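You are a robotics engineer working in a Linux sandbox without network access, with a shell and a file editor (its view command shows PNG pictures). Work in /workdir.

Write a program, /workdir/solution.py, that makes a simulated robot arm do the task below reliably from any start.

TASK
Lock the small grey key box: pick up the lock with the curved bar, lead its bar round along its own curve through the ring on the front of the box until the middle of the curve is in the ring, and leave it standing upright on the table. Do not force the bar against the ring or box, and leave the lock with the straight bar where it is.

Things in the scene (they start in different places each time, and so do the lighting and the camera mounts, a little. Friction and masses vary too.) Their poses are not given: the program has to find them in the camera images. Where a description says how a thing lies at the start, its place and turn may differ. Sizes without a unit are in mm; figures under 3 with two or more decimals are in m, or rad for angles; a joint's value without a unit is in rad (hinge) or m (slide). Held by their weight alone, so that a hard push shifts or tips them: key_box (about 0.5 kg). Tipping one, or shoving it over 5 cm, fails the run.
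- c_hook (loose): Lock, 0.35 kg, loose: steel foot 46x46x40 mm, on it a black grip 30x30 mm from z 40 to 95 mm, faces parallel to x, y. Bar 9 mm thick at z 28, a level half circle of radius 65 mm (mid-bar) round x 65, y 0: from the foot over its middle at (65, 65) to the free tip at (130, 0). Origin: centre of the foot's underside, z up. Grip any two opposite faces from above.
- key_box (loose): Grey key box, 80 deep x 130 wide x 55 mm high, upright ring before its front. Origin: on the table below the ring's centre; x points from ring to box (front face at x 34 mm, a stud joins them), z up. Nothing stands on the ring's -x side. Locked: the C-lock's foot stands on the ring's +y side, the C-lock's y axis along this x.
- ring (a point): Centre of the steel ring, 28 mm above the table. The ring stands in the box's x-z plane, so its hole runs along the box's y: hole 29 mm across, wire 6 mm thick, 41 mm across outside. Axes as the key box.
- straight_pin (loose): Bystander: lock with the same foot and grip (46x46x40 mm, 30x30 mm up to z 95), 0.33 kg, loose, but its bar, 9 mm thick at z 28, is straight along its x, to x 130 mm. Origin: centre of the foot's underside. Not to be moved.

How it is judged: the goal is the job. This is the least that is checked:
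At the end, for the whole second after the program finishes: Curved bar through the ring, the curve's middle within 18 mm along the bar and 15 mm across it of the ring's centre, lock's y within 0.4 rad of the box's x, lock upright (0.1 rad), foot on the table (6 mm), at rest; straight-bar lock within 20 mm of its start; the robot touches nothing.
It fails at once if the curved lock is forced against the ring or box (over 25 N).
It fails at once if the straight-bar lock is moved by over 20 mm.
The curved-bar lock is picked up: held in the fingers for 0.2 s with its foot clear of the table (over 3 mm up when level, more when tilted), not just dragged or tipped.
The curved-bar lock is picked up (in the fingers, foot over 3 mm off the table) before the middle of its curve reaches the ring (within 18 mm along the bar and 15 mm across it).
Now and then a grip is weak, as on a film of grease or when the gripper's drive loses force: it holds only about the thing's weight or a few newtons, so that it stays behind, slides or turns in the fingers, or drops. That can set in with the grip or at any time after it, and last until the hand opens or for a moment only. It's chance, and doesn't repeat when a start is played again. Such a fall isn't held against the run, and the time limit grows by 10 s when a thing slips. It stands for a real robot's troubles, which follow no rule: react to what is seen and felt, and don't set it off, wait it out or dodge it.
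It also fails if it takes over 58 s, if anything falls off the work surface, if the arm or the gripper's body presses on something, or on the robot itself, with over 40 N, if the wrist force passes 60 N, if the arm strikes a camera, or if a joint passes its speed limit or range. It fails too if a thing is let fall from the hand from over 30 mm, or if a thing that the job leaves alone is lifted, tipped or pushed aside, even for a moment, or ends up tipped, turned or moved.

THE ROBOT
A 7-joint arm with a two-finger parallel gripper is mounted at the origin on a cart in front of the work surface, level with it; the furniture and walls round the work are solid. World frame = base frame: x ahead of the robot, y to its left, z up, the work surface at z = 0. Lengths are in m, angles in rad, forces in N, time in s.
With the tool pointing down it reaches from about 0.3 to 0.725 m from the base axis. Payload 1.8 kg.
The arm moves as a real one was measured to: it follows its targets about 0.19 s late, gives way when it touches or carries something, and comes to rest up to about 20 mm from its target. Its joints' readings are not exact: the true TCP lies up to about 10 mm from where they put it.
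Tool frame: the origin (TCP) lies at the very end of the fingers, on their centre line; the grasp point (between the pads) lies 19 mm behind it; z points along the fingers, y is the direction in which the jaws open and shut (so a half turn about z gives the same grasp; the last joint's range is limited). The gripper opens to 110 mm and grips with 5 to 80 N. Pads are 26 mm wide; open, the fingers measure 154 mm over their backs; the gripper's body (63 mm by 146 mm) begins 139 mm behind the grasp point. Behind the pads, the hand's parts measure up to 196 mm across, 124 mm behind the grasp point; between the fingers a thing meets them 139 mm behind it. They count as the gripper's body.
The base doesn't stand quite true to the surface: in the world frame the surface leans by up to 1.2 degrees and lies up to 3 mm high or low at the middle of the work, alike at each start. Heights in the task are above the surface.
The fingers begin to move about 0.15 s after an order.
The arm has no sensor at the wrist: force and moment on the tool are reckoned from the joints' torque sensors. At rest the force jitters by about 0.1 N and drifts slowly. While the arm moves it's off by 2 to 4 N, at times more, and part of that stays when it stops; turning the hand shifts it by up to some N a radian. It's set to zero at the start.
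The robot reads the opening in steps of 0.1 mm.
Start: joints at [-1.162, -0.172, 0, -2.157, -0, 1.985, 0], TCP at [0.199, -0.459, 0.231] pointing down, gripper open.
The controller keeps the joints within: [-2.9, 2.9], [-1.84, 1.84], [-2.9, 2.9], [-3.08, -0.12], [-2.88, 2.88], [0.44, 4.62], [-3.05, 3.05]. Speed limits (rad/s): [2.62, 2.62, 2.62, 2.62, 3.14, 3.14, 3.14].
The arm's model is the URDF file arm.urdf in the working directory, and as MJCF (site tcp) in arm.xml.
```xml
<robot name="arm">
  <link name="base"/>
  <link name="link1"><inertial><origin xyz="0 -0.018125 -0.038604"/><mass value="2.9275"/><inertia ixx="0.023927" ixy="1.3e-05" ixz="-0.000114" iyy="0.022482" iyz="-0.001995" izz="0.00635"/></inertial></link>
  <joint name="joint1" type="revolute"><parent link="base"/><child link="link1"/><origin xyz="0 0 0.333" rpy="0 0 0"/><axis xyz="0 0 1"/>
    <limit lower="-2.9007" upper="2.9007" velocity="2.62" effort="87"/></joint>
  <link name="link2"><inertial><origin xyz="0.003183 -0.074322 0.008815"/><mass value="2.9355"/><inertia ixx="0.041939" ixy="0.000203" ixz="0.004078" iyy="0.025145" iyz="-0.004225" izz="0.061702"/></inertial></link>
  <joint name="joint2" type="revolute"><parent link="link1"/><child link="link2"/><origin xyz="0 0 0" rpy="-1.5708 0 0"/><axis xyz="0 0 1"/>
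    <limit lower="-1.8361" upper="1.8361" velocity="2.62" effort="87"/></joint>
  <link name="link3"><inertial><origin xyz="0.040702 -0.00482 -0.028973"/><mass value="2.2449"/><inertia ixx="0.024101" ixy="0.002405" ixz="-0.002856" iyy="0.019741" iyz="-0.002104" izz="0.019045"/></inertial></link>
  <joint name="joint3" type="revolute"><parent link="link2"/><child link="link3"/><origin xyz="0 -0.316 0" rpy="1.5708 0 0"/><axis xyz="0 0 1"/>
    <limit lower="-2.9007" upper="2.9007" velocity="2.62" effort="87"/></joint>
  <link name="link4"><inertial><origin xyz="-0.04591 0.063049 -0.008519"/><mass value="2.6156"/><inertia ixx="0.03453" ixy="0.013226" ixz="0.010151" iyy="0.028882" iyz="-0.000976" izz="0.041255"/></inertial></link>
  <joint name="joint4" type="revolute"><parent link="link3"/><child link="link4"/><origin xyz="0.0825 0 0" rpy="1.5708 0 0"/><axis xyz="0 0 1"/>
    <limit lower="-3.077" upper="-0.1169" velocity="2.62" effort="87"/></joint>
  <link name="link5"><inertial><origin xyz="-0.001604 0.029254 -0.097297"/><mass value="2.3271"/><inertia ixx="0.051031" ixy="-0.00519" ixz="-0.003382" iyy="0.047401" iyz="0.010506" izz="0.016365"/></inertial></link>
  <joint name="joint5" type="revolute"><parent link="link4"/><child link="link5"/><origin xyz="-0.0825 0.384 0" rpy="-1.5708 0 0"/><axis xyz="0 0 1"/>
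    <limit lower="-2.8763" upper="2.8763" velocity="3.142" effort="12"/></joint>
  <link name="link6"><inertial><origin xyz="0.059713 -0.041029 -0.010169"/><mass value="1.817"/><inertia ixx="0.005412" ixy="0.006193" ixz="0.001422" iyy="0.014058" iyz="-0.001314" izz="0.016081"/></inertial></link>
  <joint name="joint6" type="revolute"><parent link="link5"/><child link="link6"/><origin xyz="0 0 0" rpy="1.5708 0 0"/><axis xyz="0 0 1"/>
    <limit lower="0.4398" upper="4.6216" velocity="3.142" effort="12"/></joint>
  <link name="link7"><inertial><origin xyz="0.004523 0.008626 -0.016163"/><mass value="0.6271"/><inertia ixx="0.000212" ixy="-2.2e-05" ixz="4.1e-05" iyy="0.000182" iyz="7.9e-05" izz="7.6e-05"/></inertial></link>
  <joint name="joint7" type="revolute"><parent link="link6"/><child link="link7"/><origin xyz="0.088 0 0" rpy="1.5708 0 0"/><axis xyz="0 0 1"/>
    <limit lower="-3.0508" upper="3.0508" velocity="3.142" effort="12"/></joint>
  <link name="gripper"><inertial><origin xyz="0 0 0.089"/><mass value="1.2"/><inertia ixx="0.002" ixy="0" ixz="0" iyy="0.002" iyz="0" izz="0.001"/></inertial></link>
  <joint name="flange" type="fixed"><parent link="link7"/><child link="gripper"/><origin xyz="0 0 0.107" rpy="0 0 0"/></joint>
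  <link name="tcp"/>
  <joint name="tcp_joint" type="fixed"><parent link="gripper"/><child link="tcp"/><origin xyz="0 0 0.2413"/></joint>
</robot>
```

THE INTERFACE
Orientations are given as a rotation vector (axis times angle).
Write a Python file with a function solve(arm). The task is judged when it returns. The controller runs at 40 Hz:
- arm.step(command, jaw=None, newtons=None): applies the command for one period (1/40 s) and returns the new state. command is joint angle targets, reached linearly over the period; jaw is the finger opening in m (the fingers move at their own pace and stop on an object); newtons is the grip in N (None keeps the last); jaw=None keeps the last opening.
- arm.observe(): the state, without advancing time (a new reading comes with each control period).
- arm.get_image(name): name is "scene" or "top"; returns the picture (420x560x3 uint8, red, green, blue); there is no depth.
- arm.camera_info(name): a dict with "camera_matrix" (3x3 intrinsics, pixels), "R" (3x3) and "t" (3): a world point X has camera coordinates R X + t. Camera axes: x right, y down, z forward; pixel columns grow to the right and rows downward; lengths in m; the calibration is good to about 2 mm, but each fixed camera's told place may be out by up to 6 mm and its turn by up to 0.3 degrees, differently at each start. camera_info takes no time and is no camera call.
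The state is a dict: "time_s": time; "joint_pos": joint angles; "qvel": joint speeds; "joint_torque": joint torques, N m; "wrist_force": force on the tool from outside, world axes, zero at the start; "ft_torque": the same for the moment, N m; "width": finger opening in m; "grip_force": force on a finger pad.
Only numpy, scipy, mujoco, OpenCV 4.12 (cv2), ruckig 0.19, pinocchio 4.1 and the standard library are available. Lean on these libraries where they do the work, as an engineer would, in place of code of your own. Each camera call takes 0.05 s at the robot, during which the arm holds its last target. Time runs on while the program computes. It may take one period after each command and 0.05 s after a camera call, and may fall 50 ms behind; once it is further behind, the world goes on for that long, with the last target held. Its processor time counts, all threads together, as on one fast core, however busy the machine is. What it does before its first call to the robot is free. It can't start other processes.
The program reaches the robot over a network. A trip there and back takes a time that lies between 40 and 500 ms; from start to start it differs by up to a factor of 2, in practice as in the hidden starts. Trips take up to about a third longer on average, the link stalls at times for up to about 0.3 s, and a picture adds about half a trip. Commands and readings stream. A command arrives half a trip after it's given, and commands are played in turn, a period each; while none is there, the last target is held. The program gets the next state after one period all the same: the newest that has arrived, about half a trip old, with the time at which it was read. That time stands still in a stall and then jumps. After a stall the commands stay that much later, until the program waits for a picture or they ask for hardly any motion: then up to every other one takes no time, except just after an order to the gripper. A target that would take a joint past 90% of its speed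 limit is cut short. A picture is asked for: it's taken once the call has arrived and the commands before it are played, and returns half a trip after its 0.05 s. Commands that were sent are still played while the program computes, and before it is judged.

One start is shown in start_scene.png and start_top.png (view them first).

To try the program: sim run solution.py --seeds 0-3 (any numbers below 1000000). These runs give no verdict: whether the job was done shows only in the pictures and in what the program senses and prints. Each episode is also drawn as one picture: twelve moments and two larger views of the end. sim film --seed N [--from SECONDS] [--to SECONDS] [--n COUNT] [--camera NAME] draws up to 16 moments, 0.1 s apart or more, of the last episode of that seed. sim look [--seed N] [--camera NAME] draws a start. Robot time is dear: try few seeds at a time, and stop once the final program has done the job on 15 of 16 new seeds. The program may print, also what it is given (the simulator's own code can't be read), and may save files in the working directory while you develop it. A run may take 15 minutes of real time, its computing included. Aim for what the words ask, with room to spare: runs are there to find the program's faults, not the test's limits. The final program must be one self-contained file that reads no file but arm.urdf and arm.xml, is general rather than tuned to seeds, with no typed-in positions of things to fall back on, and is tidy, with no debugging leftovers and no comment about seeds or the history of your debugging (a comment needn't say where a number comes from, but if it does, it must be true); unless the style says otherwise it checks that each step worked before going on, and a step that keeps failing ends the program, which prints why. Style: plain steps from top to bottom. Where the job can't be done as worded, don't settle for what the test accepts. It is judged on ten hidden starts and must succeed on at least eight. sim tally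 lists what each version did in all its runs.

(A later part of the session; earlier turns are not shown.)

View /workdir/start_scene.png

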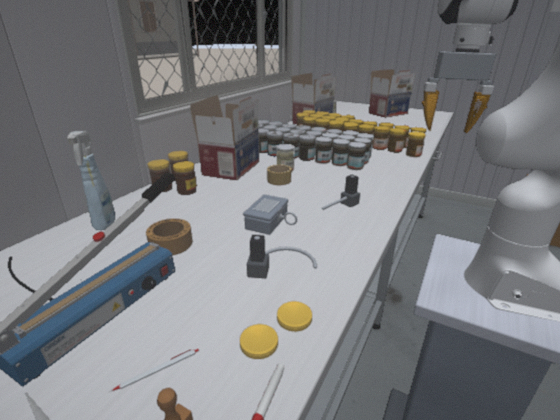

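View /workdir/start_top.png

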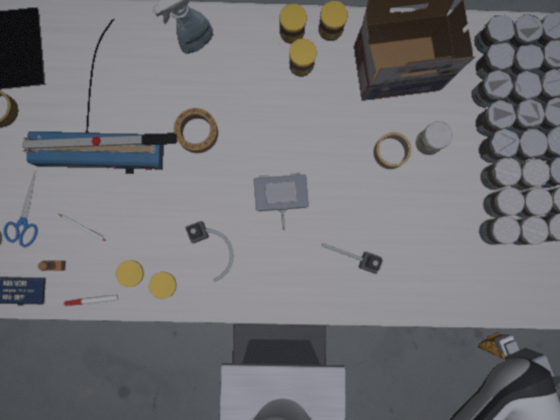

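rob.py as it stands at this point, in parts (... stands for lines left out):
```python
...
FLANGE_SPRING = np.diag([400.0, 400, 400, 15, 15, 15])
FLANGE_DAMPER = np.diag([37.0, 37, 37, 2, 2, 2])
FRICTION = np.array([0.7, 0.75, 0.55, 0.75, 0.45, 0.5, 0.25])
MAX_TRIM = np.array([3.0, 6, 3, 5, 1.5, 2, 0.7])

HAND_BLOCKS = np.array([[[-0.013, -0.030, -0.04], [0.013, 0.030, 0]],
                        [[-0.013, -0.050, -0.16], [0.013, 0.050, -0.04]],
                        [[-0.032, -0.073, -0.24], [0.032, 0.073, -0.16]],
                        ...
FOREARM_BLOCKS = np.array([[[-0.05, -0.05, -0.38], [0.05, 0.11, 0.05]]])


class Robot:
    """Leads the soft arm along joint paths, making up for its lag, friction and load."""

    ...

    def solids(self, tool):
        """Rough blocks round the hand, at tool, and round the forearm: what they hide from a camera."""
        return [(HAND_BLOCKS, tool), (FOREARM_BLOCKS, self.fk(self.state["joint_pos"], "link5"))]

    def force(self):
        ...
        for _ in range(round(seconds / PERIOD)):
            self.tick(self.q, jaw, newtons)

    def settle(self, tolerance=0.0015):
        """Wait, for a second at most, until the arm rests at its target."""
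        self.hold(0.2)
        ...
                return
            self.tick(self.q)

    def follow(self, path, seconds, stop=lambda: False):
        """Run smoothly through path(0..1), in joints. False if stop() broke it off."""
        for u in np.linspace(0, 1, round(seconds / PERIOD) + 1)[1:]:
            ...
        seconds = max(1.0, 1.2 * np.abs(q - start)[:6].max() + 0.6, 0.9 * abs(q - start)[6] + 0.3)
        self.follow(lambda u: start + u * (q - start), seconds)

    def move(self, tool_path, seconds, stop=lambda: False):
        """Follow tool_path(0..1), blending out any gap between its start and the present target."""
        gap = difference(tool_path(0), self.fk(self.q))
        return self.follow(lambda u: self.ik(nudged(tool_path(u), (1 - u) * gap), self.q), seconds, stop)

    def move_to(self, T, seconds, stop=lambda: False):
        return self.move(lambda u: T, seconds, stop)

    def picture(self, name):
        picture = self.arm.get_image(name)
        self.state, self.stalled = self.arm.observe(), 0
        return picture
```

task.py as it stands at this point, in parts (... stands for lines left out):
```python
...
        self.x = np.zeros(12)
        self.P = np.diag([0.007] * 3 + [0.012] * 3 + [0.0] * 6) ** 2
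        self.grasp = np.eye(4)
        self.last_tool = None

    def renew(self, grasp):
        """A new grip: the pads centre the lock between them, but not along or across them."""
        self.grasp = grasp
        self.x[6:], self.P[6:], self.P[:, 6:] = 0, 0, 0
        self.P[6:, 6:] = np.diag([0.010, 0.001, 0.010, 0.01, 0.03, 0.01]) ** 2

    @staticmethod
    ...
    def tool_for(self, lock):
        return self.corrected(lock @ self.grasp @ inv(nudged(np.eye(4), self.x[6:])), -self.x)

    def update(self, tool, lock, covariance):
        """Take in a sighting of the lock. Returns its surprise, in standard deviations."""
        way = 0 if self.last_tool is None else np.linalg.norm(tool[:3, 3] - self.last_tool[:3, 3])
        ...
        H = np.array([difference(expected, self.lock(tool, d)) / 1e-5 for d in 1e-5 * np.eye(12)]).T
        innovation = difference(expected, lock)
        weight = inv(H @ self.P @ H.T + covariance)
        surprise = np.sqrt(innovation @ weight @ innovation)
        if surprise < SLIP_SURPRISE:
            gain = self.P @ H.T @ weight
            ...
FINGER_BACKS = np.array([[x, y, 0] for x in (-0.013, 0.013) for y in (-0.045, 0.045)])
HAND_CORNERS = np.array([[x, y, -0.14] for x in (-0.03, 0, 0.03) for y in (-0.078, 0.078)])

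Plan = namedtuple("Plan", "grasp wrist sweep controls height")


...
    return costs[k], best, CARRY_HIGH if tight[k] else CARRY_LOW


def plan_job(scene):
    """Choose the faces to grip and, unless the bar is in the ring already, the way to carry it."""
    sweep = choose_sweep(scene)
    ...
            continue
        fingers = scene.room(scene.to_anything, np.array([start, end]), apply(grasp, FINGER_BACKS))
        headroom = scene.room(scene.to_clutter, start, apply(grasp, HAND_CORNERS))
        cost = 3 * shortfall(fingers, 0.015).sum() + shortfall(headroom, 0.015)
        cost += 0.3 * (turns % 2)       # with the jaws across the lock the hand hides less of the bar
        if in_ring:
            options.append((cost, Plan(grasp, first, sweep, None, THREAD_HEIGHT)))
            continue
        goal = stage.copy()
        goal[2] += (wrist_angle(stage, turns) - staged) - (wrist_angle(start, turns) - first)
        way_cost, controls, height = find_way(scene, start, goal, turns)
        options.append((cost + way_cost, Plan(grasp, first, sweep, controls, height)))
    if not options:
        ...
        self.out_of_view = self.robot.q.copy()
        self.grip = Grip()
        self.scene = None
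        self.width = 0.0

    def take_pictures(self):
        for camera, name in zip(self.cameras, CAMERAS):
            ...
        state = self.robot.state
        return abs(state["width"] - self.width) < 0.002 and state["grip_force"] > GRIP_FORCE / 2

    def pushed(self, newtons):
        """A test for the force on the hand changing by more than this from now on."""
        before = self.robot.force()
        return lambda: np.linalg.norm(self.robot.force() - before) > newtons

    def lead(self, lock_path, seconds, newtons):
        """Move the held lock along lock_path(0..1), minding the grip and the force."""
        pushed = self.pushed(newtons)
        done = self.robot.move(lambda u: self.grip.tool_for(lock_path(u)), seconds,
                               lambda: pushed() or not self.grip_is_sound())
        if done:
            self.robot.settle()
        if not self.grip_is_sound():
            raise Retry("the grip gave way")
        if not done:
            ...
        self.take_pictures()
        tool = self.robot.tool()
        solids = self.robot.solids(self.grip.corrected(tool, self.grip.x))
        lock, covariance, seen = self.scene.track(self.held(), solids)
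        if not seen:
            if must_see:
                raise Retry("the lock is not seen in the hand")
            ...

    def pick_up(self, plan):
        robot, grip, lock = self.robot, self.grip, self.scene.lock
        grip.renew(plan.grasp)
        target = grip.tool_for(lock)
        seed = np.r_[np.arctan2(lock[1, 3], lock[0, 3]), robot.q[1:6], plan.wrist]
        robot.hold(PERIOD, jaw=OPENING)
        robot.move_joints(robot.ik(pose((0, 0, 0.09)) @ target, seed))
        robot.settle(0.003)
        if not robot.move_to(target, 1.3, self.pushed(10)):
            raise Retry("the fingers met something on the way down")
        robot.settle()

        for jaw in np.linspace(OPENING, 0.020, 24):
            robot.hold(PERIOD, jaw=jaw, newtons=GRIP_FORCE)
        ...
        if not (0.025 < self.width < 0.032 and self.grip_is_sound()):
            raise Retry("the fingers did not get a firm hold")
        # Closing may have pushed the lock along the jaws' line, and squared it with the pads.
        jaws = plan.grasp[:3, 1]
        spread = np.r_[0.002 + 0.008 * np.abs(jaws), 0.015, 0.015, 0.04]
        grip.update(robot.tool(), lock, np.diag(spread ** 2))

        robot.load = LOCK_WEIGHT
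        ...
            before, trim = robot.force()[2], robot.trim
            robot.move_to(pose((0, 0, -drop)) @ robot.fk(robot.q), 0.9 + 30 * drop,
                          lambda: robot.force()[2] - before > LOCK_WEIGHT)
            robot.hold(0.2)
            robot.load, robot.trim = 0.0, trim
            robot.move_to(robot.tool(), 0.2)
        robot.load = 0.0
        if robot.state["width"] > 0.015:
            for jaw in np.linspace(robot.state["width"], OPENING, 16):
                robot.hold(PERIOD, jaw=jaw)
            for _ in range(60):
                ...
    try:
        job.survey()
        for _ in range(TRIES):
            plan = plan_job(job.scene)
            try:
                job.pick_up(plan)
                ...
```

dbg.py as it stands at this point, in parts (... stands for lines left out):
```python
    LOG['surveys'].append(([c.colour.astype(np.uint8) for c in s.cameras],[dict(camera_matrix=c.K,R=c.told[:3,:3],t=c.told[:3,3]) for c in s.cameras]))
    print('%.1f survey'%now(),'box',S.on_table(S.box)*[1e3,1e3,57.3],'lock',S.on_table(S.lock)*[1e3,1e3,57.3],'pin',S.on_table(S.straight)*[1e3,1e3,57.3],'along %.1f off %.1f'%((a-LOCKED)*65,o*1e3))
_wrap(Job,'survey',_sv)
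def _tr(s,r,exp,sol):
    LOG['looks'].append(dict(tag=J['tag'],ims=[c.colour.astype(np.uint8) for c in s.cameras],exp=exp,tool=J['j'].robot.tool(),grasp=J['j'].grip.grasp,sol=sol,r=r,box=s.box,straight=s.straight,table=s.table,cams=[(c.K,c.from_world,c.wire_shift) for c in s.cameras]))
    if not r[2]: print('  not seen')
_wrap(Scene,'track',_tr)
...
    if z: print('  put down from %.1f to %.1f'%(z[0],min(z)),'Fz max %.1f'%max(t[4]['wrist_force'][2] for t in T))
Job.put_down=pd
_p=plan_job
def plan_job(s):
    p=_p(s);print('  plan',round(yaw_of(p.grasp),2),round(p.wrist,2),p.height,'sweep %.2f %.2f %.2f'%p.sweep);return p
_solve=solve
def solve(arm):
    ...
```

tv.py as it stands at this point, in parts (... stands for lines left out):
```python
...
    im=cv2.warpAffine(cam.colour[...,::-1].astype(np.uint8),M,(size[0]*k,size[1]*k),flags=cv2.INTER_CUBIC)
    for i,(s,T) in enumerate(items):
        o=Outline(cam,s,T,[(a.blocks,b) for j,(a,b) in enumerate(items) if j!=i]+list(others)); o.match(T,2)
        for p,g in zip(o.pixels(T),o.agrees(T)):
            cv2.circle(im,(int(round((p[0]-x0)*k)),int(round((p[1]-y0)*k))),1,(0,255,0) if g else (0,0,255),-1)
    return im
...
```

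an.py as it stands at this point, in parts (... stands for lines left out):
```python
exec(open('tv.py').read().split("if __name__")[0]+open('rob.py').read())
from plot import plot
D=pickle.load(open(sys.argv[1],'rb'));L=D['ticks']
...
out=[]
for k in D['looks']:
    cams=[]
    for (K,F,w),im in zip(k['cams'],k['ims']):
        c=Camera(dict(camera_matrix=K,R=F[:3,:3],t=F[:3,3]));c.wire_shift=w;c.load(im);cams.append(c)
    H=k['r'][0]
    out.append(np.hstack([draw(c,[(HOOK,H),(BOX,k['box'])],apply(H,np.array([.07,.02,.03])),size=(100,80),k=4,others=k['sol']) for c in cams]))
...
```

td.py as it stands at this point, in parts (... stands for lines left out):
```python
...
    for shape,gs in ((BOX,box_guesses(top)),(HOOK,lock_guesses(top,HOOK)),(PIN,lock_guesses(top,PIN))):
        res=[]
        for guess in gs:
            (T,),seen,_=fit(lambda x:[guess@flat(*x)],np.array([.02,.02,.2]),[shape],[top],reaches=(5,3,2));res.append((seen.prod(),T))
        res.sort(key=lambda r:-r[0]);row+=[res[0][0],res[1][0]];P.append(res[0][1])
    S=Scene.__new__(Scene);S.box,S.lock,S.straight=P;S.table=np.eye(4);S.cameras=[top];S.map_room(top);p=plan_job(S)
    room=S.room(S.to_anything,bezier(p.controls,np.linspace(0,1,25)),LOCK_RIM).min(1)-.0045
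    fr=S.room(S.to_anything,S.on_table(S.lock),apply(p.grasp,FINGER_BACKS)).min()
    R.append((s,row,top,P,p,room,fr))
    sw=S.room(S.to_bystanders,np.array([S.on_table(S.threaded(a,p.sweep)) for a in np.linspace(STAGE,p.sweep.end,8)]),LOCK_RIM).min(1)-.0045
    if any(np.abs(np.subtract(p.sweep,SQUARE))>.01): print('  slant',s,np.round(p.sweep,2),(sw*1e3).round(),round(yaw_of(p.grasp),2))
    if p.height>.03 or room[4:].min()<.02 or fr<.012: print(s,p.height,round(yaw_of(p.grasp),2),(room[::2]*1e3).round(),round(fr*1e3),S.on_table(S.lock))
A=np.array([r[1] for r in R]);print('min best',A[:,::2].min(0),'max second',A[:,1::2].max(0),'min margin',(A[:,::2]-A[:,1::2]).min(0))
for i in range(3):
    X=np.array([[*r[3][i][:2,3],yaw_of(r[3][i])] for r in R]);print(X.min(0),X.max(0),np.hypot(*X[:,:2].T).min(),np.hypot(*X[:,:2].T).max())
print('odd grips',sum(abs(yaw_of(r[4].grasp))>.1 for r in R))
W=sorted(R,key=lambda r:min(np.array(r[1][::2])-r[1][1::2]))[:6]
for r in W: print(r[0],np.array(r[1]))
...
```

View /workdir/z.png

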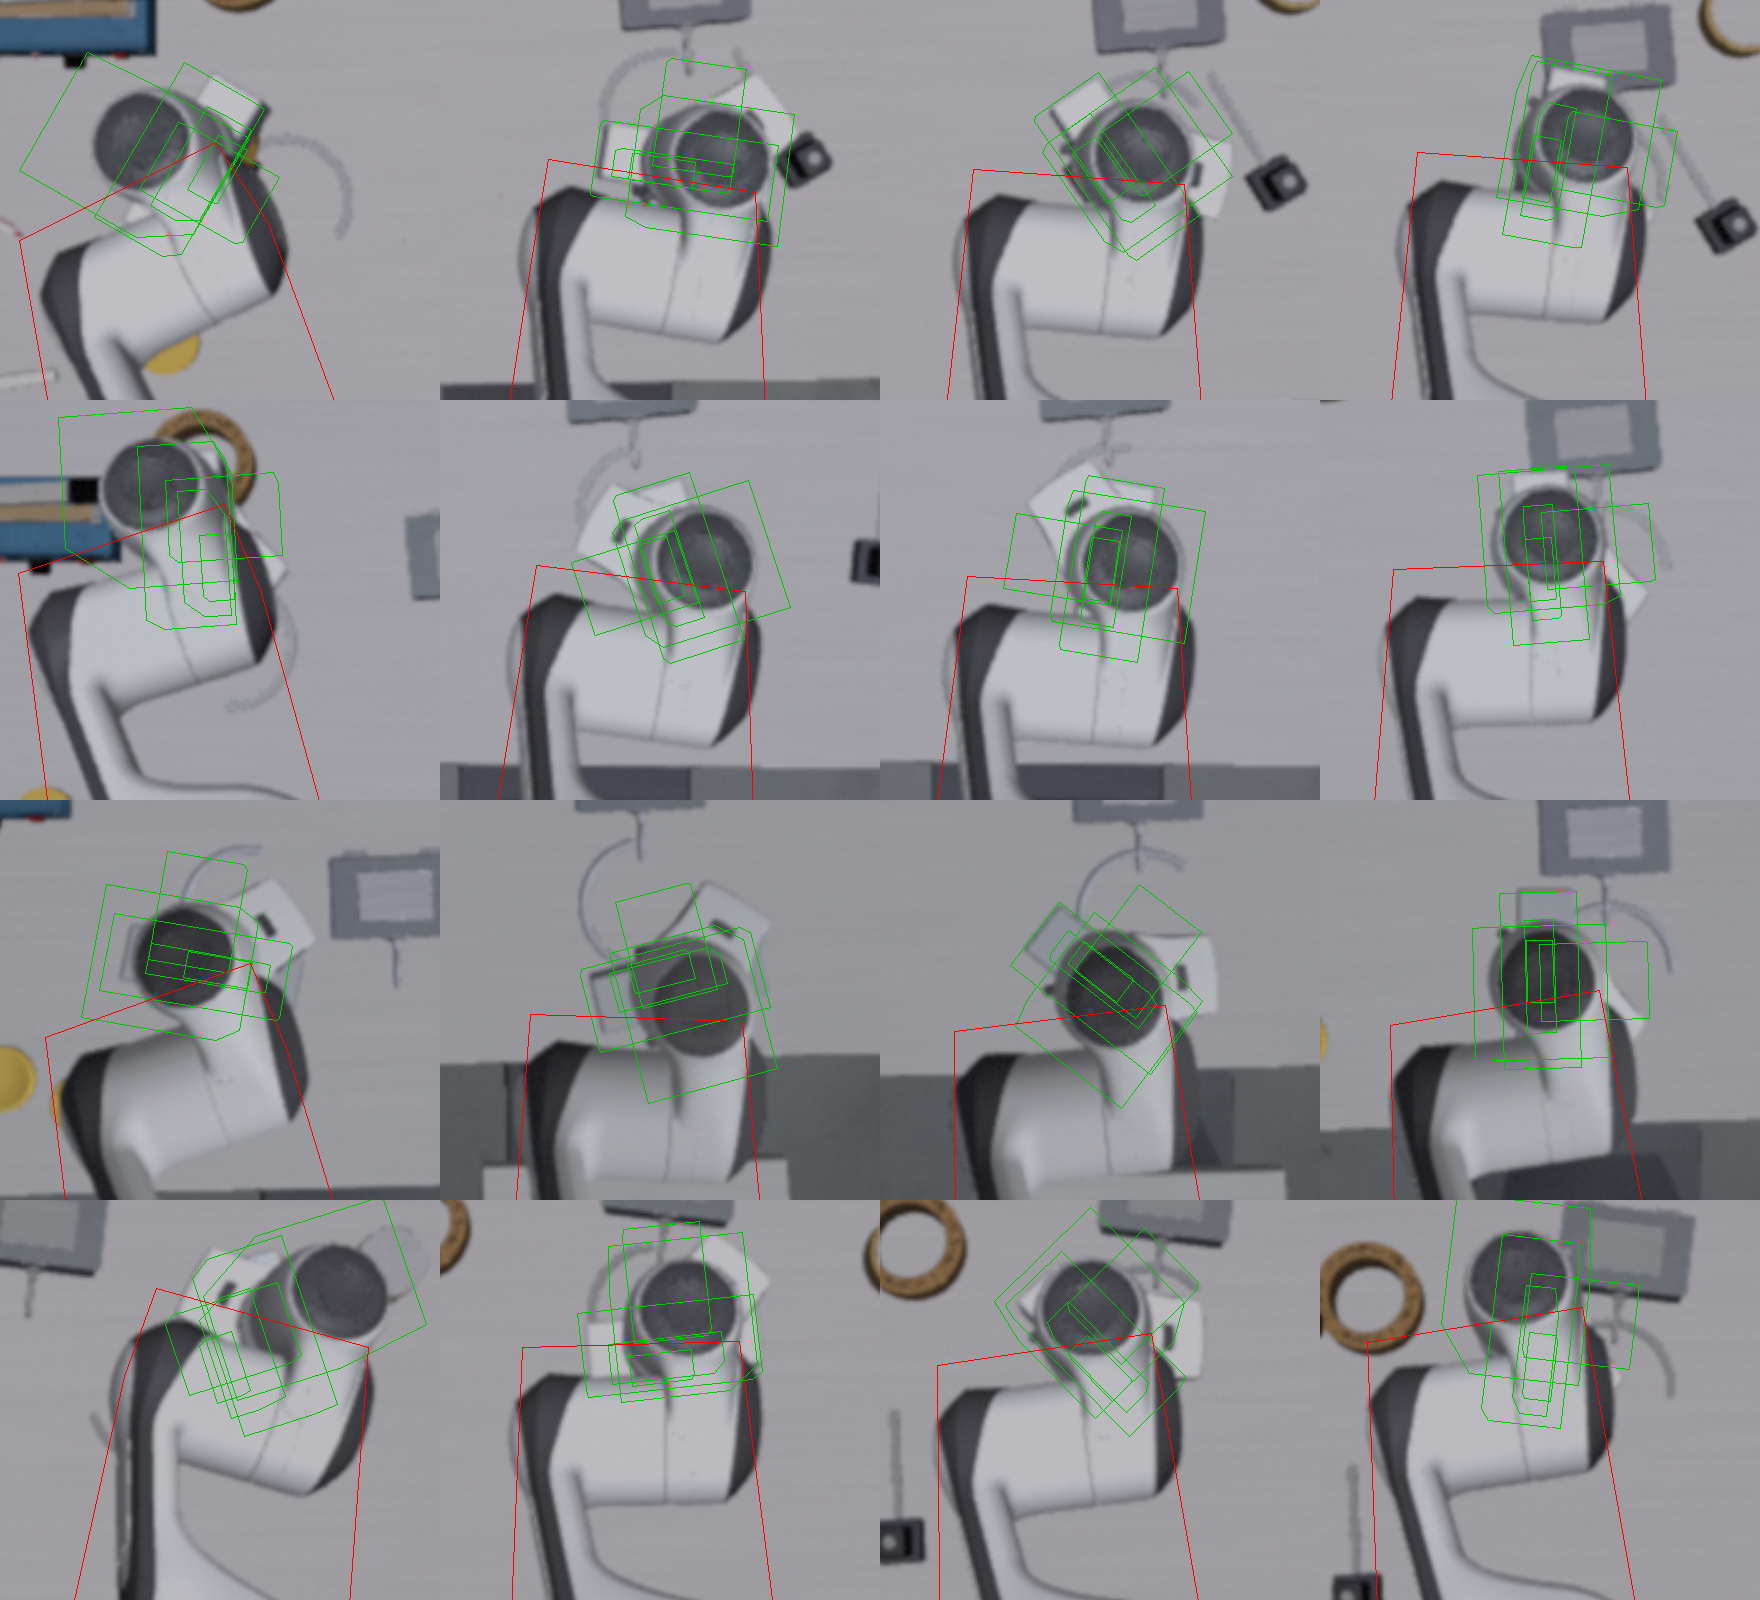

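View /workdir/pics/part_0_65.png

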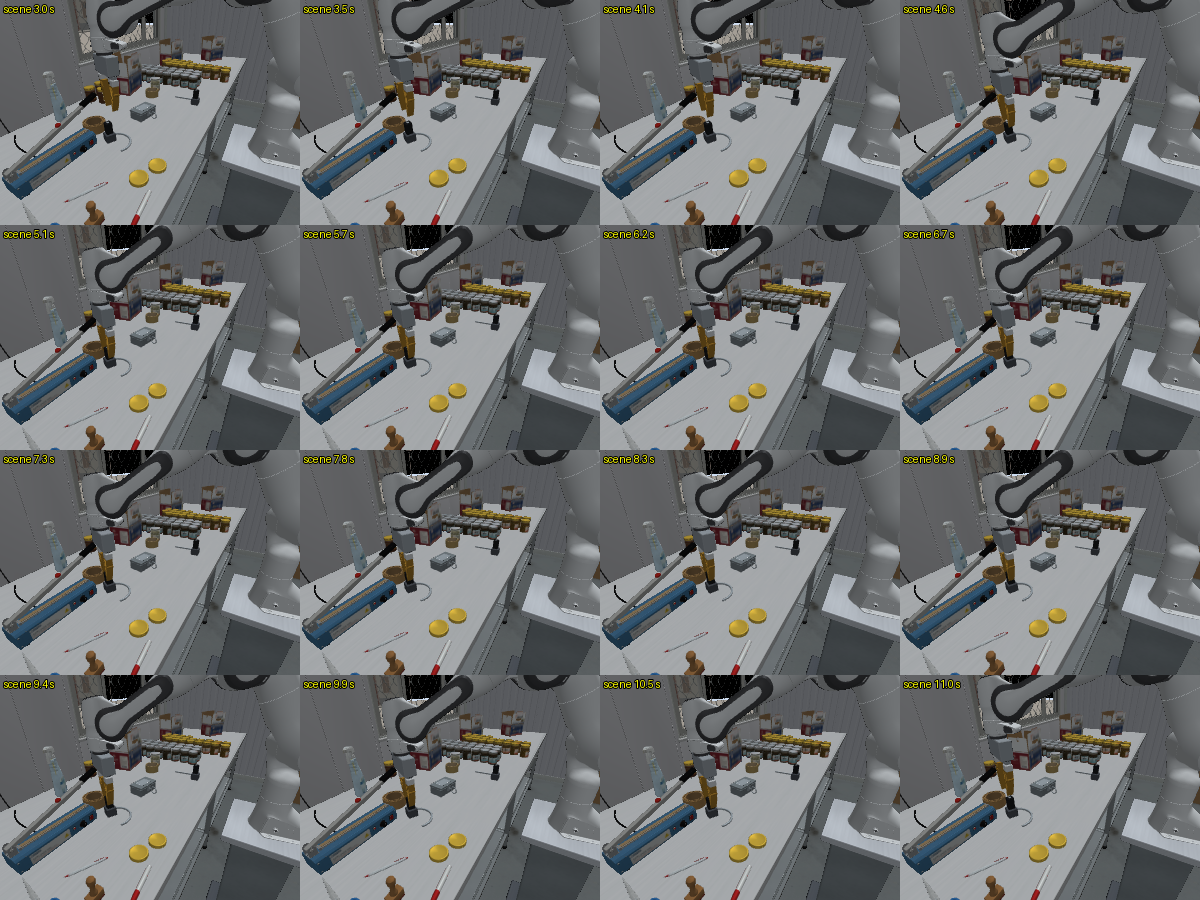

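```bash
cd /workdir; python - <<'E'
def sub(s,a,b):
    assert a in s,a
    return s.replace(a,b)
s=open('vis.py').read()
s=sub(s,"""        self.correct(np.zeros(8))

""","""        self.correct(np.zeros(8))
        self.table_colour = None

""")
s=sub(s,"""(behind.sum(axis=2) / 1.73 + 30)
""","""(behind.sum(axis=2) / 1.73 + 30)
        if self.table_colour is None:
            self.table_colour = np.median(map_of(self, smooth, 0)[40:200:4, 100:340:4], axis=(0, 1))
        self.bare = np.clip((0.18 - np.abs(smooth / self.table_colour - 1).max(axis=2)) / 0.06, 0, 1)
""")
s=sub(s,"""    def match(self, T, reach):""","""    def clear(self, uv):
        \"\"\"1 where bare table lies outside an edge or on both sides of a wire, else 0.\"\"\"
        wire = self.is_wire[:, None, None]
        flanks = (np.where(wire, 4.5, 2.5), np.where(wire, -4.5, 3.5))
        return np.minimum(*(sample(self.camera.bare, uv + f * self.normal[:, None]) for f in flanks))

    def match(self, T, reach):""")
s=sub(s,"""(peak >= np.maximum(before, after))
""","""(peak >= np.maximum(before, after))
        self.weight *= self.clear(self.found[:, None])[:, 0]
""")
s=sub(s,"""        best = s[:, 1:-1].argmax(axis=1) + 1
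""","""        best = (s * self.clear(trials))[:, 1:-1].argmax(axis=1) + 1
""")
s=sub(s,"""        s = self.strength(uv[:, None] + offsets[:, None] * self.normal[:, None])
""","""        trials = uv[:, None] + offsets[:, None] * self.normal[:, None]
        s = self.strength(trials)
""")
s=sub(s,"""    def agrees(self, T):
        return (self.weight > 0.1) & (np.abs(self.errors(T)) < 1.2)
""","""    def tally(self, T):
        \"\"\"Counts of [points found, points in the clear], for the edges and for the wire.\"\"\"
        found = (self.weight > 0.1) & (np.abs(self.errors(T)) < 1.2)
        clear = found | (self.clear(self.pixels(T)[:, None])[:, 0] > 0.5)
        return np.array([[found[m].sum(), clear[m].sum()] for m in (~self.is_wire, self.is_wire)])
""")
a=s.index("    poses, seen = place(x), []");b=s.index("MAP_CELL =")
s=s[:a]+"""    poses = place(x)
    tallies = [sum(o.tally(poses[i]) for i, o in outlines if i == k) for k in range(len(shapes))]
    return poses, np.array(tallies), covariance


def share(tally, least):
    \"\"\"The share of the clear points that were found; fewer than least count as missing.\"\"\"
    return tally[..., 0] / np.maximum(tally[..., 1], least)


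"""+s[b:]
s=sub(s,"""for each shape the share of its edges and of its wire that were
    seen, and the covariance of x.""","""each shape's tally of points, and the covariance of x.""")
s=sub(s,"""        (T,), seen, _ = fit(lambda x: [guess @ flat(*x)], np.array([0.02, 0.02, 0.2]), [shape], [top],
                            reaches=(5, 3, 2))
        results.append((seen.prod(), T))""","""        (T,), tally, _ = fit(lambda x: [guess @ flat(*x)], np.array([0.02, 0.02, 0.2]), [shape], [top],
                             reaches=(5, 3, 2))
        results.append((share(tally, [20, 0.7 * len(shape.wire)]).prod(), T))""")
s=sub(s,"poses, seen, _ = fit(place,","poses, tally, _ = fit(place,")
s=sub(s,"if seen.min() < 0.4:","if share(tally.sum(axis=1), 40).min() < 0.6:")
s=sub(s,"""        colour = cv2.GaussianBlur(top.colour, (0, 0), 1)
        bare = np.median(map_of(top, colour, 0).reshape(-1, 3)[::7], axis=0)
        clutter = np.abs(colour / bare - 1).max(axis=2) > 0.15
""","""        clutter = top.bare < 0.5
""")
a=s.index("    def track(")
s=s[:a]+'''    def track(self, expected, doubt, arm_solids):
        """Fit the held lock near where it is expected, and follow the box should it have moved.

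        doubt is the covariance of the expected position.  Returns the lock's pose, its
        covariance and whether it was seen well.
        """
        others = arm_solids + [(PIN.blocks, self.straight)]
        (box,), tally, _ = fit(lambda x: [self.box @ flat(*x)], np.array([0.01, 0.01, 0.1]), [BOX], self.cameras,
                               others + [(HOOK.blocks, expected)], reaches=(5, 3, 2))
        if share(tally[0, 0], 60) > 0.75 and np.linalg.norm(difference(self.box, box)[:3]) > 0.003:
            self.box = box
        others = others + [(BOX_BLOCKS, self.box), (RING_BLOCKS, self.box)]

        shifts = np.mgrid[-8:9, -8:9, -6:4].reshape(3, -1).T * 0.0035
        unlikely = np.sum(shifts @ inv(doubt + 0.002 ** 2 * np.eye(3)) * shifts, axis=1)
        shifts, score = shifts[unlikely < 40], -0.7 * unlikely[unlikely < 40]
        for camera in self.cameras:
            outline = Outline(camera, HOOK, expected, others)
            moved = camera.project(expected[:3, 3] + shifts) - camera.project(expected[:3, 3])
            trials = outline.pixels(expected)[:, None] + moved
            score += (np.tanh(np.maximum(outline.strength(trials), 0) / 2) * outline.clear(trials)).sum(axis=0)
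        guess = pose(shifts[score.argmax()]) @ expected
        (lock,), tally, covariance = fit(lambda x: [nudged(guess, x)], np.array([0.008] * 3 + [0.06] * 3), [HOOK],
                                         self.cameras, others, reaches=(3, 3, 2, 2))
        return lock, covariance, share(tally.sum(axis=1), 20)[0] > 0.6


'''
s=sub(s,"""    uv = uv.astype(np.float32)
""","""    if uv.size == 0:
        return np.zeros(uv.shape[:-1])
    uv = uv.astype(np.float32)
""")
s=sub(s,"""        if wire.any():
            s[wire] = self.camera.wire_strength(uv[wire], normal[wire]) / 0.05
        if not wire.all():
            s[~wire] = self.camera.edge_strength(uv[~wire], normal[~wire]) / 0.10
""","""        s[wire] = self.camera.wire_strength(uv[wire], normal[wire]) / 0.04
        s[~wire] = self.camera.edge_strength(uv[~wire], normal[~wire]) / 0.10
""")
open('vis.py','w').write(s)

s=open('rob.py').read()
a=s.index("HAND_BLOCKS =");b=s.index("class Robot")
s=s[:a]+'''WRIST_BLOCKS = np.array([[[-0.038, -0.016, -0.40], [0.038, 0.016, -0.24]],
                         [[-0.016, -0.038, -0.40], [0.016, 0.038, -0.24]]])
HAND_BLOCKS = np.array([[[-0.013, -0.030, -0.04], [0.013, 0.030, 0]],
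                        [[-0.013, -0.050, -0.16], [0.013, 0.050, -0.04]],
                        [[-0.032, -0.073, -0.24], [0.032, 0.073, -0.16]], *WRIST_BLOCKS])
BRACKET_BLOCKS = np.array([[[0.0, -0.031, -0.30], [0.085, 0.031, -0.26]], *WRIST_BLOCKS])   # turned by 45 degrees
FOREARM_BLOCKS = np.array([[[-0.045, -0.05, -0.38], [0.045, 0.11, 0.045]]])


'''+s[b:]
s=sub(s,"""        return [(HAND_BLOCKS, tool), (FOREARM_BLOCKS, self.fk(self.state["joint_pos"], "link5"))]""","""        return [(HAND_BLOCKS, tool), (BRACKET_BLOCKS, tool @ flat(0, 0, np.pi / 4)),
                (FOREARM_BLOCKS, self.fk(self.state["joint_pos"], "link5"))]""")
s=sub(s,"MAX_TRIM = np.array([3.0, 6, 3, 5, 1.5, 2, 0.7])","MAX_TRIM = np.array([2.5, 4.5, 2.5, 3.5, 1.5, 1.5, 0.7])")
a=s.index("    def settle(");b=s.index("    def follow(")
s=s[:a]+'''    def miss(self):
        """How far the tool is from its target; a turn counts by what it does 0.1 m away."""
        miss = self.jacobian(self.q) @ (self.q - self.state["joint_pos"])
        return np.linalg.norm(miss[:3]) + 0.1 * np.linalg.norm(miss[3:])

    def settle(self, tolerance=0.0015, stop=lambda: False):
        """Wait, for a second at most, until the arm rests at its target. False if stop() broke it off."""
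        for waited in range(40):
            if waited >= 8 and self.miss() < tolerance and np.abs(self.state["qvel"]).max() < 0.02:
                break
            self.tick(self.q)
            if stop():
                return False
        return True

    def give_way(self, trim):
        """Stop pushing: go back to the trim of free motion and make where the arm is its target."""
        for _ in range(10):
            self.trim = trim
            self.tick(self.q)
        start, here = self.q, np.array(self.state["joint_pos"])
        for u in np.linspace(0, 1, 9)[1:]:
            self.trim = trim
            self.tick(start + u * (here - start))

'''+s[b:]
a=s.index("    def move(self");b=s.index("    def picture(")
s=s[:a]+'''    def move(self, tool_path, seconds, stop=lambda: False):
        """Follow tool_path(0..1), blending out any gap between its start and the present target."""
        gap = difference(tool_path(0), self.fk(self.q))
        return self.follow(lambda u: self.ik(nudged(tool_path(u), (1 - u) * gap), self.q), seconds, stop)

    def move_to(self, T, seconds, stop=lambda: False):
        return self.move(lambda u: T, seconds, stop)

    def guarded_move(self, tool_path, seconds, newtons, stop=lambda: False):
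        """Move and settle. False, with the arm giving way, on stop() or if something holds it back."""
        before, trim = self.force(), self.trim

        def halt():
            return stop() or np.linalg.norm(self.force() - before) > newtons

        if self.move(tool_path, seconds, halt) and self.settle(stop=halt) and self.miss() < 0.007:
            return True
        self.give_way(trim)
        return False

'''+s[b:]
open('rob.py','w').write(s)

s=open('task.py').read()
a=s.index("    def pushed(");b=s.index("    def look(")
s=s[:a]+'''    def lead(self, lock_path, seconds, newtons):
        """Move the held lock along lock_path(0..1), minding the grip and the force."""
        done = self.robot.guarded_move(lambda u: self.grip.tool_for(lock_path(u)), seconds, newtons,
                                       lambda: not self.grip_is_sound())
        if not done:
            raise Retry("the lock met resistance" if self.grip_is_sound() else "the grip gave way")

'''+s[b:]
s=sub(s,"""        if not robot.move_to(target, 1.3, self.pushed(10)):
            raise Retry("the fingers met something on the way down")
        robot.settle()
""","""        if not robot.guarded_move(lambda u: target, 1.4, 7):
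            self.hindered.append(plan.turns)
            raise Retry("the hand met something on the way down")
""")
s=sub(s,"        self.width = 0.0\n","        self.width = 0.0        # of the fingers as they gripped\n        self.hindered = []      # grips for which the hand could not get down\n")
s=sub(s,"plan_job(job.scene)","plan_job(job.scene, job.hindered)")
s=sub(s,"def plan_job(scene):","def plan_job(scene, hindered=()):")
s=sub(s,'"grasp wrist sweep','"turns wrist sweep').replace("Plan(grasp, first","Plan(turns, first").replace("grip.renew(plan.grasp)","grip.renew(grasp_pose(plan.turns))").replace("plan.grasp[:3, 1]","grip.grasp[:3, 1]")
s=sub(s,"""        cost = 3 * shortfall(fingers, 0.015).sum() + shortfall(headroom, 0.015)
        cost += 0.3 * (turns % 2)       # with the jaws across the lock the hand hides less of the bar
""","""        cost = 2 * shortfall(fingers, 0.012).sum() + 4 * shortfall(headroom, 0.015) + 50 * hindered.count(turns)
        cost += 2 * (turns == 1)        # here the wrist's bracket hides the bar from the top camera
""")
s=sub(s,"""            robot.hold(0.2)
            robot.load, robot.trim = 0.0, trim
            robot.move_to(robot.tool(), 0.2)
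""","""            robot.load = 0.0
            robot.give_way(trim)
""")
s=sub(s,"""        lock, covariance, seen = self.scene.track(self.held(), solids)
""","""        expected, _, doubt = self.grip.predict(tool)
        turn = expected[:3, :3]
        lock, covariance, seen = self.scene.track(expected, turn @ doubt[:3, :3] @ turn.T, solids)
""")
a=s.index("    def update(");b=s.index("        surprise = np.sqrt")
s=s[:a]+'''    def drift_to(self, tool):
        """The readings' error changes as the arm moves."""
        way = 0 if self.last_tool is None else np.linalg.norm(tool[:3, 3] - self.last_tool[:3, 3])
        self.last_tool = tool
        self.P += np.diag([0.0006 + 0.02 * way] * 3 + [0.001 + 0.02 * way] * 3 + [0.0003] * 3 + [0.002] * 3) ** 2

    def predict(self, tool):
        """The lock's pose, how it depends on x, and its covariance in its own axes."""
        expected = self.lock(tool)
        H = np.array([difference(expected, self.lock(tool, d)) / 1e-5 for d in 1e-5 * np.eye(12)]).T
        return expected, H, H @ self.P @ H.T

    def update(self, tool, lock, covariance):
        """Take in a sighting of the lock, unless it is too far out. Returns its surprise, in deviations."""
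        expected, H, doubt = self.predict(tool)
        innovation = difference(expected, lock)
        weight = inv(doubt + covariance)
'''+s[b:]
s=sub(s,"""        expected, _, doubt = self.grip.predict(tool)
""","""        self.grip.drift_to(tool)
        expected, _, doubt = self.grip.predict(tool)
""")
s=sub(s,"        grip.update(robot.tool(), lock,","        grip.drift_to(robot.tool())\n        grip.update(robot.tool(), lock,")
s=sub(s,"""        self.P[6:, 6:] =""","""        self.last_tool = None
        self.P[:6, :6] += np.diag([0.002] * 3 + [0.005] * 3) ** 2
        self.P[6:, 6:] =""")
open('task.py','w').write(s)

s=open('dbg.py').read()
s=s.replace("def _tr(s,r,exp,sol):","def _tr(s,r,exp,doubt,sol):").replace("exp=exp,","exp=exp,doubt=doubt,").replace("def plan_job(s):\n    p=_p(s);print('  plan',round(yaw_of(p.grasp),2)","def plan_job(s,h):\n    p=_p(s,h);print('  plan',p.turns")
s=s.replace("cams=[(c.K,c.from_world,c.wire_shift)","tc=[c.table_colour for c in s.cameras],cams=[(c.K,c.from_world,c.wire_shift)")
open('dbg.py','w').write(s)
s=open('tv.py').read().replace("o.agrees(T)","(o.weight>.1)&(abs(o.errors(T))<1.2)");open('tv.py','w').write(s)
s=open('an.py').read().replace("for (K,F,w),im in zip(k['cams'],k['ims']):","for (K,F,w),im,tc in zip(k['cams'],k['ims'],k['tc']):").replace("c.wire_shift=w;","c.wire_shift=w;c.table_colour=tc;");open('an.py','w').write(s)
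s=open('td.py').read().replace("seen.prod()","share(seen,[20,.7*len(shape.wire)]).prod()").replace("apply(p.grasp","apply(grasp_pose(p.turns)").replace("round(yaw_of(p.grasp),2)","p.turns").replace("abs(yaw_of(r[4].grasp))>.1","r[4].turns>0")
s=s.replace("S.map_room(top);p=plan_job(S)","""S.map_room(top)
    try: p=plan_job(S)
    except Failure as e: print(s,e);continue
    lv=np.array([[.697+dx,y,0] for dx in(-.012,.012) for y in np.arange(.255,.4,.005)]);m=1
    for x in bezier(p.controls,np.linspace(0,.5,20)):
        L=np.abs(apply(inv(flat(*x)@grasp_pose(p.turns)),lv)[:,:2]);m=min(m,np.linalg.norm(np.maximum(L-[.032,.078],0),axis=1).min())
    if m<.02: print('LEVER',s,p.turns,round(m*1e3),S.on_table(S.lock))""").replace("    if any(np.abs(np.sub","    if 0 and any(np.abs(np.sub")
open('td.py','w').write(s)
E
cat > rp.py <<'E'
exec(open('tv.py').read().split("if __name__")[0]+open('rob.py').read()+open('task.py').read())
np.set_printoptions(precision=1)
out=[]
for f in sorted(glob.glob('data/run_*.pkl')):
  D=pickle.load(open(f,'rb'));print(f)
  for ims,infos in D['surveys']:
    cams=[Camera(i) for i in infos]
    for c,i in zip(cams,ims): c.load(i)
    S=Scene(cams);a,o=S.ring_on_bar(S.lock);print('   survey %.1f %.1f'%((a-LOCKED)*65,o*1e3),end='')
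  print()
  cams=[Camera(i) for i in D['surveys'][0][1]]
  for c,i in zip(cams,D['surveys'][0][0]): c.load(i)
  for k in D['looks']:
    for c,(K,F,w),im in zip(cams,k['cams'],k['ims']):
        c.from_world=F;c.centre=-F[:3,:3].T@F[:3,3];c.wire_shift=w;c.load(im)
    S.cameras=cams;S.box=k['box'];S.straight=k['straight'];T=k['sol'][0][1]
    sol=[(HAND_BLOCKS,T),(BRACKET_BLOCKS,T@flat(0,0,np.pi/4)),(FOREARM_BLOCKS,k['sol'][-1][1])]
    doubt=k.get('doubt',np.eye(3)*(dict(pick_up=.006,carry=.009).get(k['tag'],.0025))**2)
    t=time.process_time();H,cov,seen=S.track(k['exp'],doubt,sol);t=time.process_time()-t
    d=difference(k['exp'],H);sur=np.sqrt(d@inv(cov+np.diag([doubt[0,0]+1e-6]*3+[.02**2]*3))@d)
    if not seen or sur>2.2 or S.box is not k['box']: print('  ',k['tag'],seen,d*([1e3]*3+[57]*3),'sur %.1f t %.2f'%(sur,t),S.box is k['box'])
    if f[9:15] in sys.argv: out.append(np.hstack([draw(c,[(HOOK,H),(BOX,k['box'])],apply(H,np.array([.07,.02,.03])),size=(100,80),k=4,others=sol) for c in cams]))
if len(out)%2: out.append(out[0]*0)
if out: cv2.imwrite('z2.png',np.vstack([np.hstack(out[i:i+2]) for i in range(0,len(out),2)]))
E
export OMP_NUM_THREADS=1; python rp.py 855567 & python td.py > td.txt; wait; cat td.txt
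```

View /workdir/z2.png

```text
data/run_012429.pkl
   survey -215.8 111.6   survey -0.3 5.4
   pick_up True [  0.3 -11.5  -1.1   1.4   0.9   1.7] sur 2.4 t 0.04 True
   carry True [ 2.7  8.8  3.3 -0.4 -0.1 -3.8] sur 2.5 t 0.04 True
data/run_112346.pkl
   survey -232.2 184.6
data/run_149468.pkl
   survey -166.7 98.7   survey 2.3 0.1
data/run_279563.pkl
   survey 24.3 224.5   survey 28.1 221.8   survey 1.5 0.2
data/run_319119.pkl
   survey -154.9 189.5   survey 2.6 0.4
data/run_764549.pkl
   survey -47.5 269.0   survey -30.2 0.7   survey 1.1 0.1
   carry True [-20.2   0.1   4.9   0.1   0.8   0.5] sur 2.4 t 0.04 True
data/run_825330.pkl
   survey -277.2 158.0   survey -1.0 1.3
data/run_837558.pkl
   survey -40.7 378.8   survey 2.1 0.5
data/run_855567.pkl
   survey -0.4 192.0   survey -84.0 2.9   survey -0.2 0.9
data/run_944570.pkl
   survey 84.1 331.6   survey 1.8 2.6
LEVER 9 1 16 [0.59 0.27 2.69]
26 0.02 1 [ 34.  40.  62.  69.  74.  82.  92. 102. 114. 127. 115.  68.  17.] 19 [ 0.48  0.4  -0.69]
LEVER 61 0 9 [0.6  0.3  2.22]
61 0.02 0 [32. 90. 96. 60. 41. 41. 46. 48. 53. 52. 42. 38. 26.] 4 [0.6  0.3  2.22]
LEVER 65 0 2 [0.62 0.28 2.65]
65 0.02 0 [31. 78. 66. 68. 54. 50. 52. 51. 50. 46. 45. 46. 26.] 7 [0.62 0.28 2.65]
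76 0.02 1 [29. 53. 40. 49. 56. 70. 80. 80. 79. 67. 55. 45. 27.] 6 [ 0.58  0.39 -2.78]
77 0.115 1 [48. 51. 65. 87. 97. 85. 77. 68. 89. 97. 84. 55. 26.] 52 [ 0.6  -0.32  2.47]
LEVER 90 1 7 [ 0.61  0.2  -2.94]
LEVER 91 1 0 [ 0.6   0.25 -2.78]
102 0.02 0 [28. 50. 58. 59. 54. 46. 50. 40. 40. 58. 68. 55. 26.] 10 [ 0.55 -0.07 -1.38]
LEVER 112 1 19 [ 0.58  0.26 -2.73]
LEVER 114 1 0 [ 0.63  0.22 -3.06]
114 0.02 1 [38. 98. 93. 87. 67. 50. 38. 44. 39. 47. 49. 42. 25.] 11 [ 0.63  0.22 -3.06]
LEVER 132 1 18 [ 0.58  0.28 -2.57]
LEVER 137 1 17 [ 0.58  0.27 -2.81]
LEVER 142 0 9 [ 0.59  0.27 -1.78]
151 0.02 0 [29. 62. 71. 83. 81. 83. 88. 93. 92. 77. 59. 44. 25.] 4 [ 0.52  0.46 -1.9 ]
159 0.02 0 [128. 134. 132. 125. 115. 104.  96.  90.  84.  82.  76.  42.  20.] 128 [ 0.55 -0.13  2.56]
160 0.02 1 [31. 55. 48. 43. 54. 66. 67. 62. 50. 43. 40. 39. 27.] 11 [ 0.57  0.41 -2.73]
166 0.02 0 [ 84.  94. 100. 102. 102. 102. 103. 108. 119. 135. 112.  86.  19.] 102 [0.55 0.17 2.21]
171 there is no room for the lock at the ring without pushing something aside
LEVER 172 1 0 [ 0.62  0.26 -2.77]
LEVER 184 0 11 [0.6  0.24 1.82]
201 0.02 0 [28. 69. 59. 67. 64. 57. 56. 54. 49. 44. 43. 43. 27.] 2 [ 0.5   0.42 -2.03]
min best [0.65 0.71 0.8 ] max second [0.71 0.13 0.25] min margin [0.18 0.63 0.64]
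[ 0.46 -0.12 -0.24] [0.72 0.16 0.25] 0.47181520620283585 0.7164093861960109
[ 0.32 -0.39 -3.12] [0.65 0.46 3.13] 0.4146001620384391 0.7104820153686169
[ 0.38 -0.33 -0.24] [0.52 0.32 1.34] 0.4499437169947184 0.6052907369552716
odd grips 59
151 [0.82 0.64 0.95 0.13 0.97 0.1 ]
121 [0.86 0.64 0.92 0.08 1.   0.18]
129 [0.95 0.71 1.   0.06 0.97 0.11]
205 [0.96 0.7  0.94 0.11 0.85 0.09]
208 [0.9  0.64 0.97 0.03 1.   0.1 ]
87 [0.98 0.71 1.   0.07 0.95 0.08]
```

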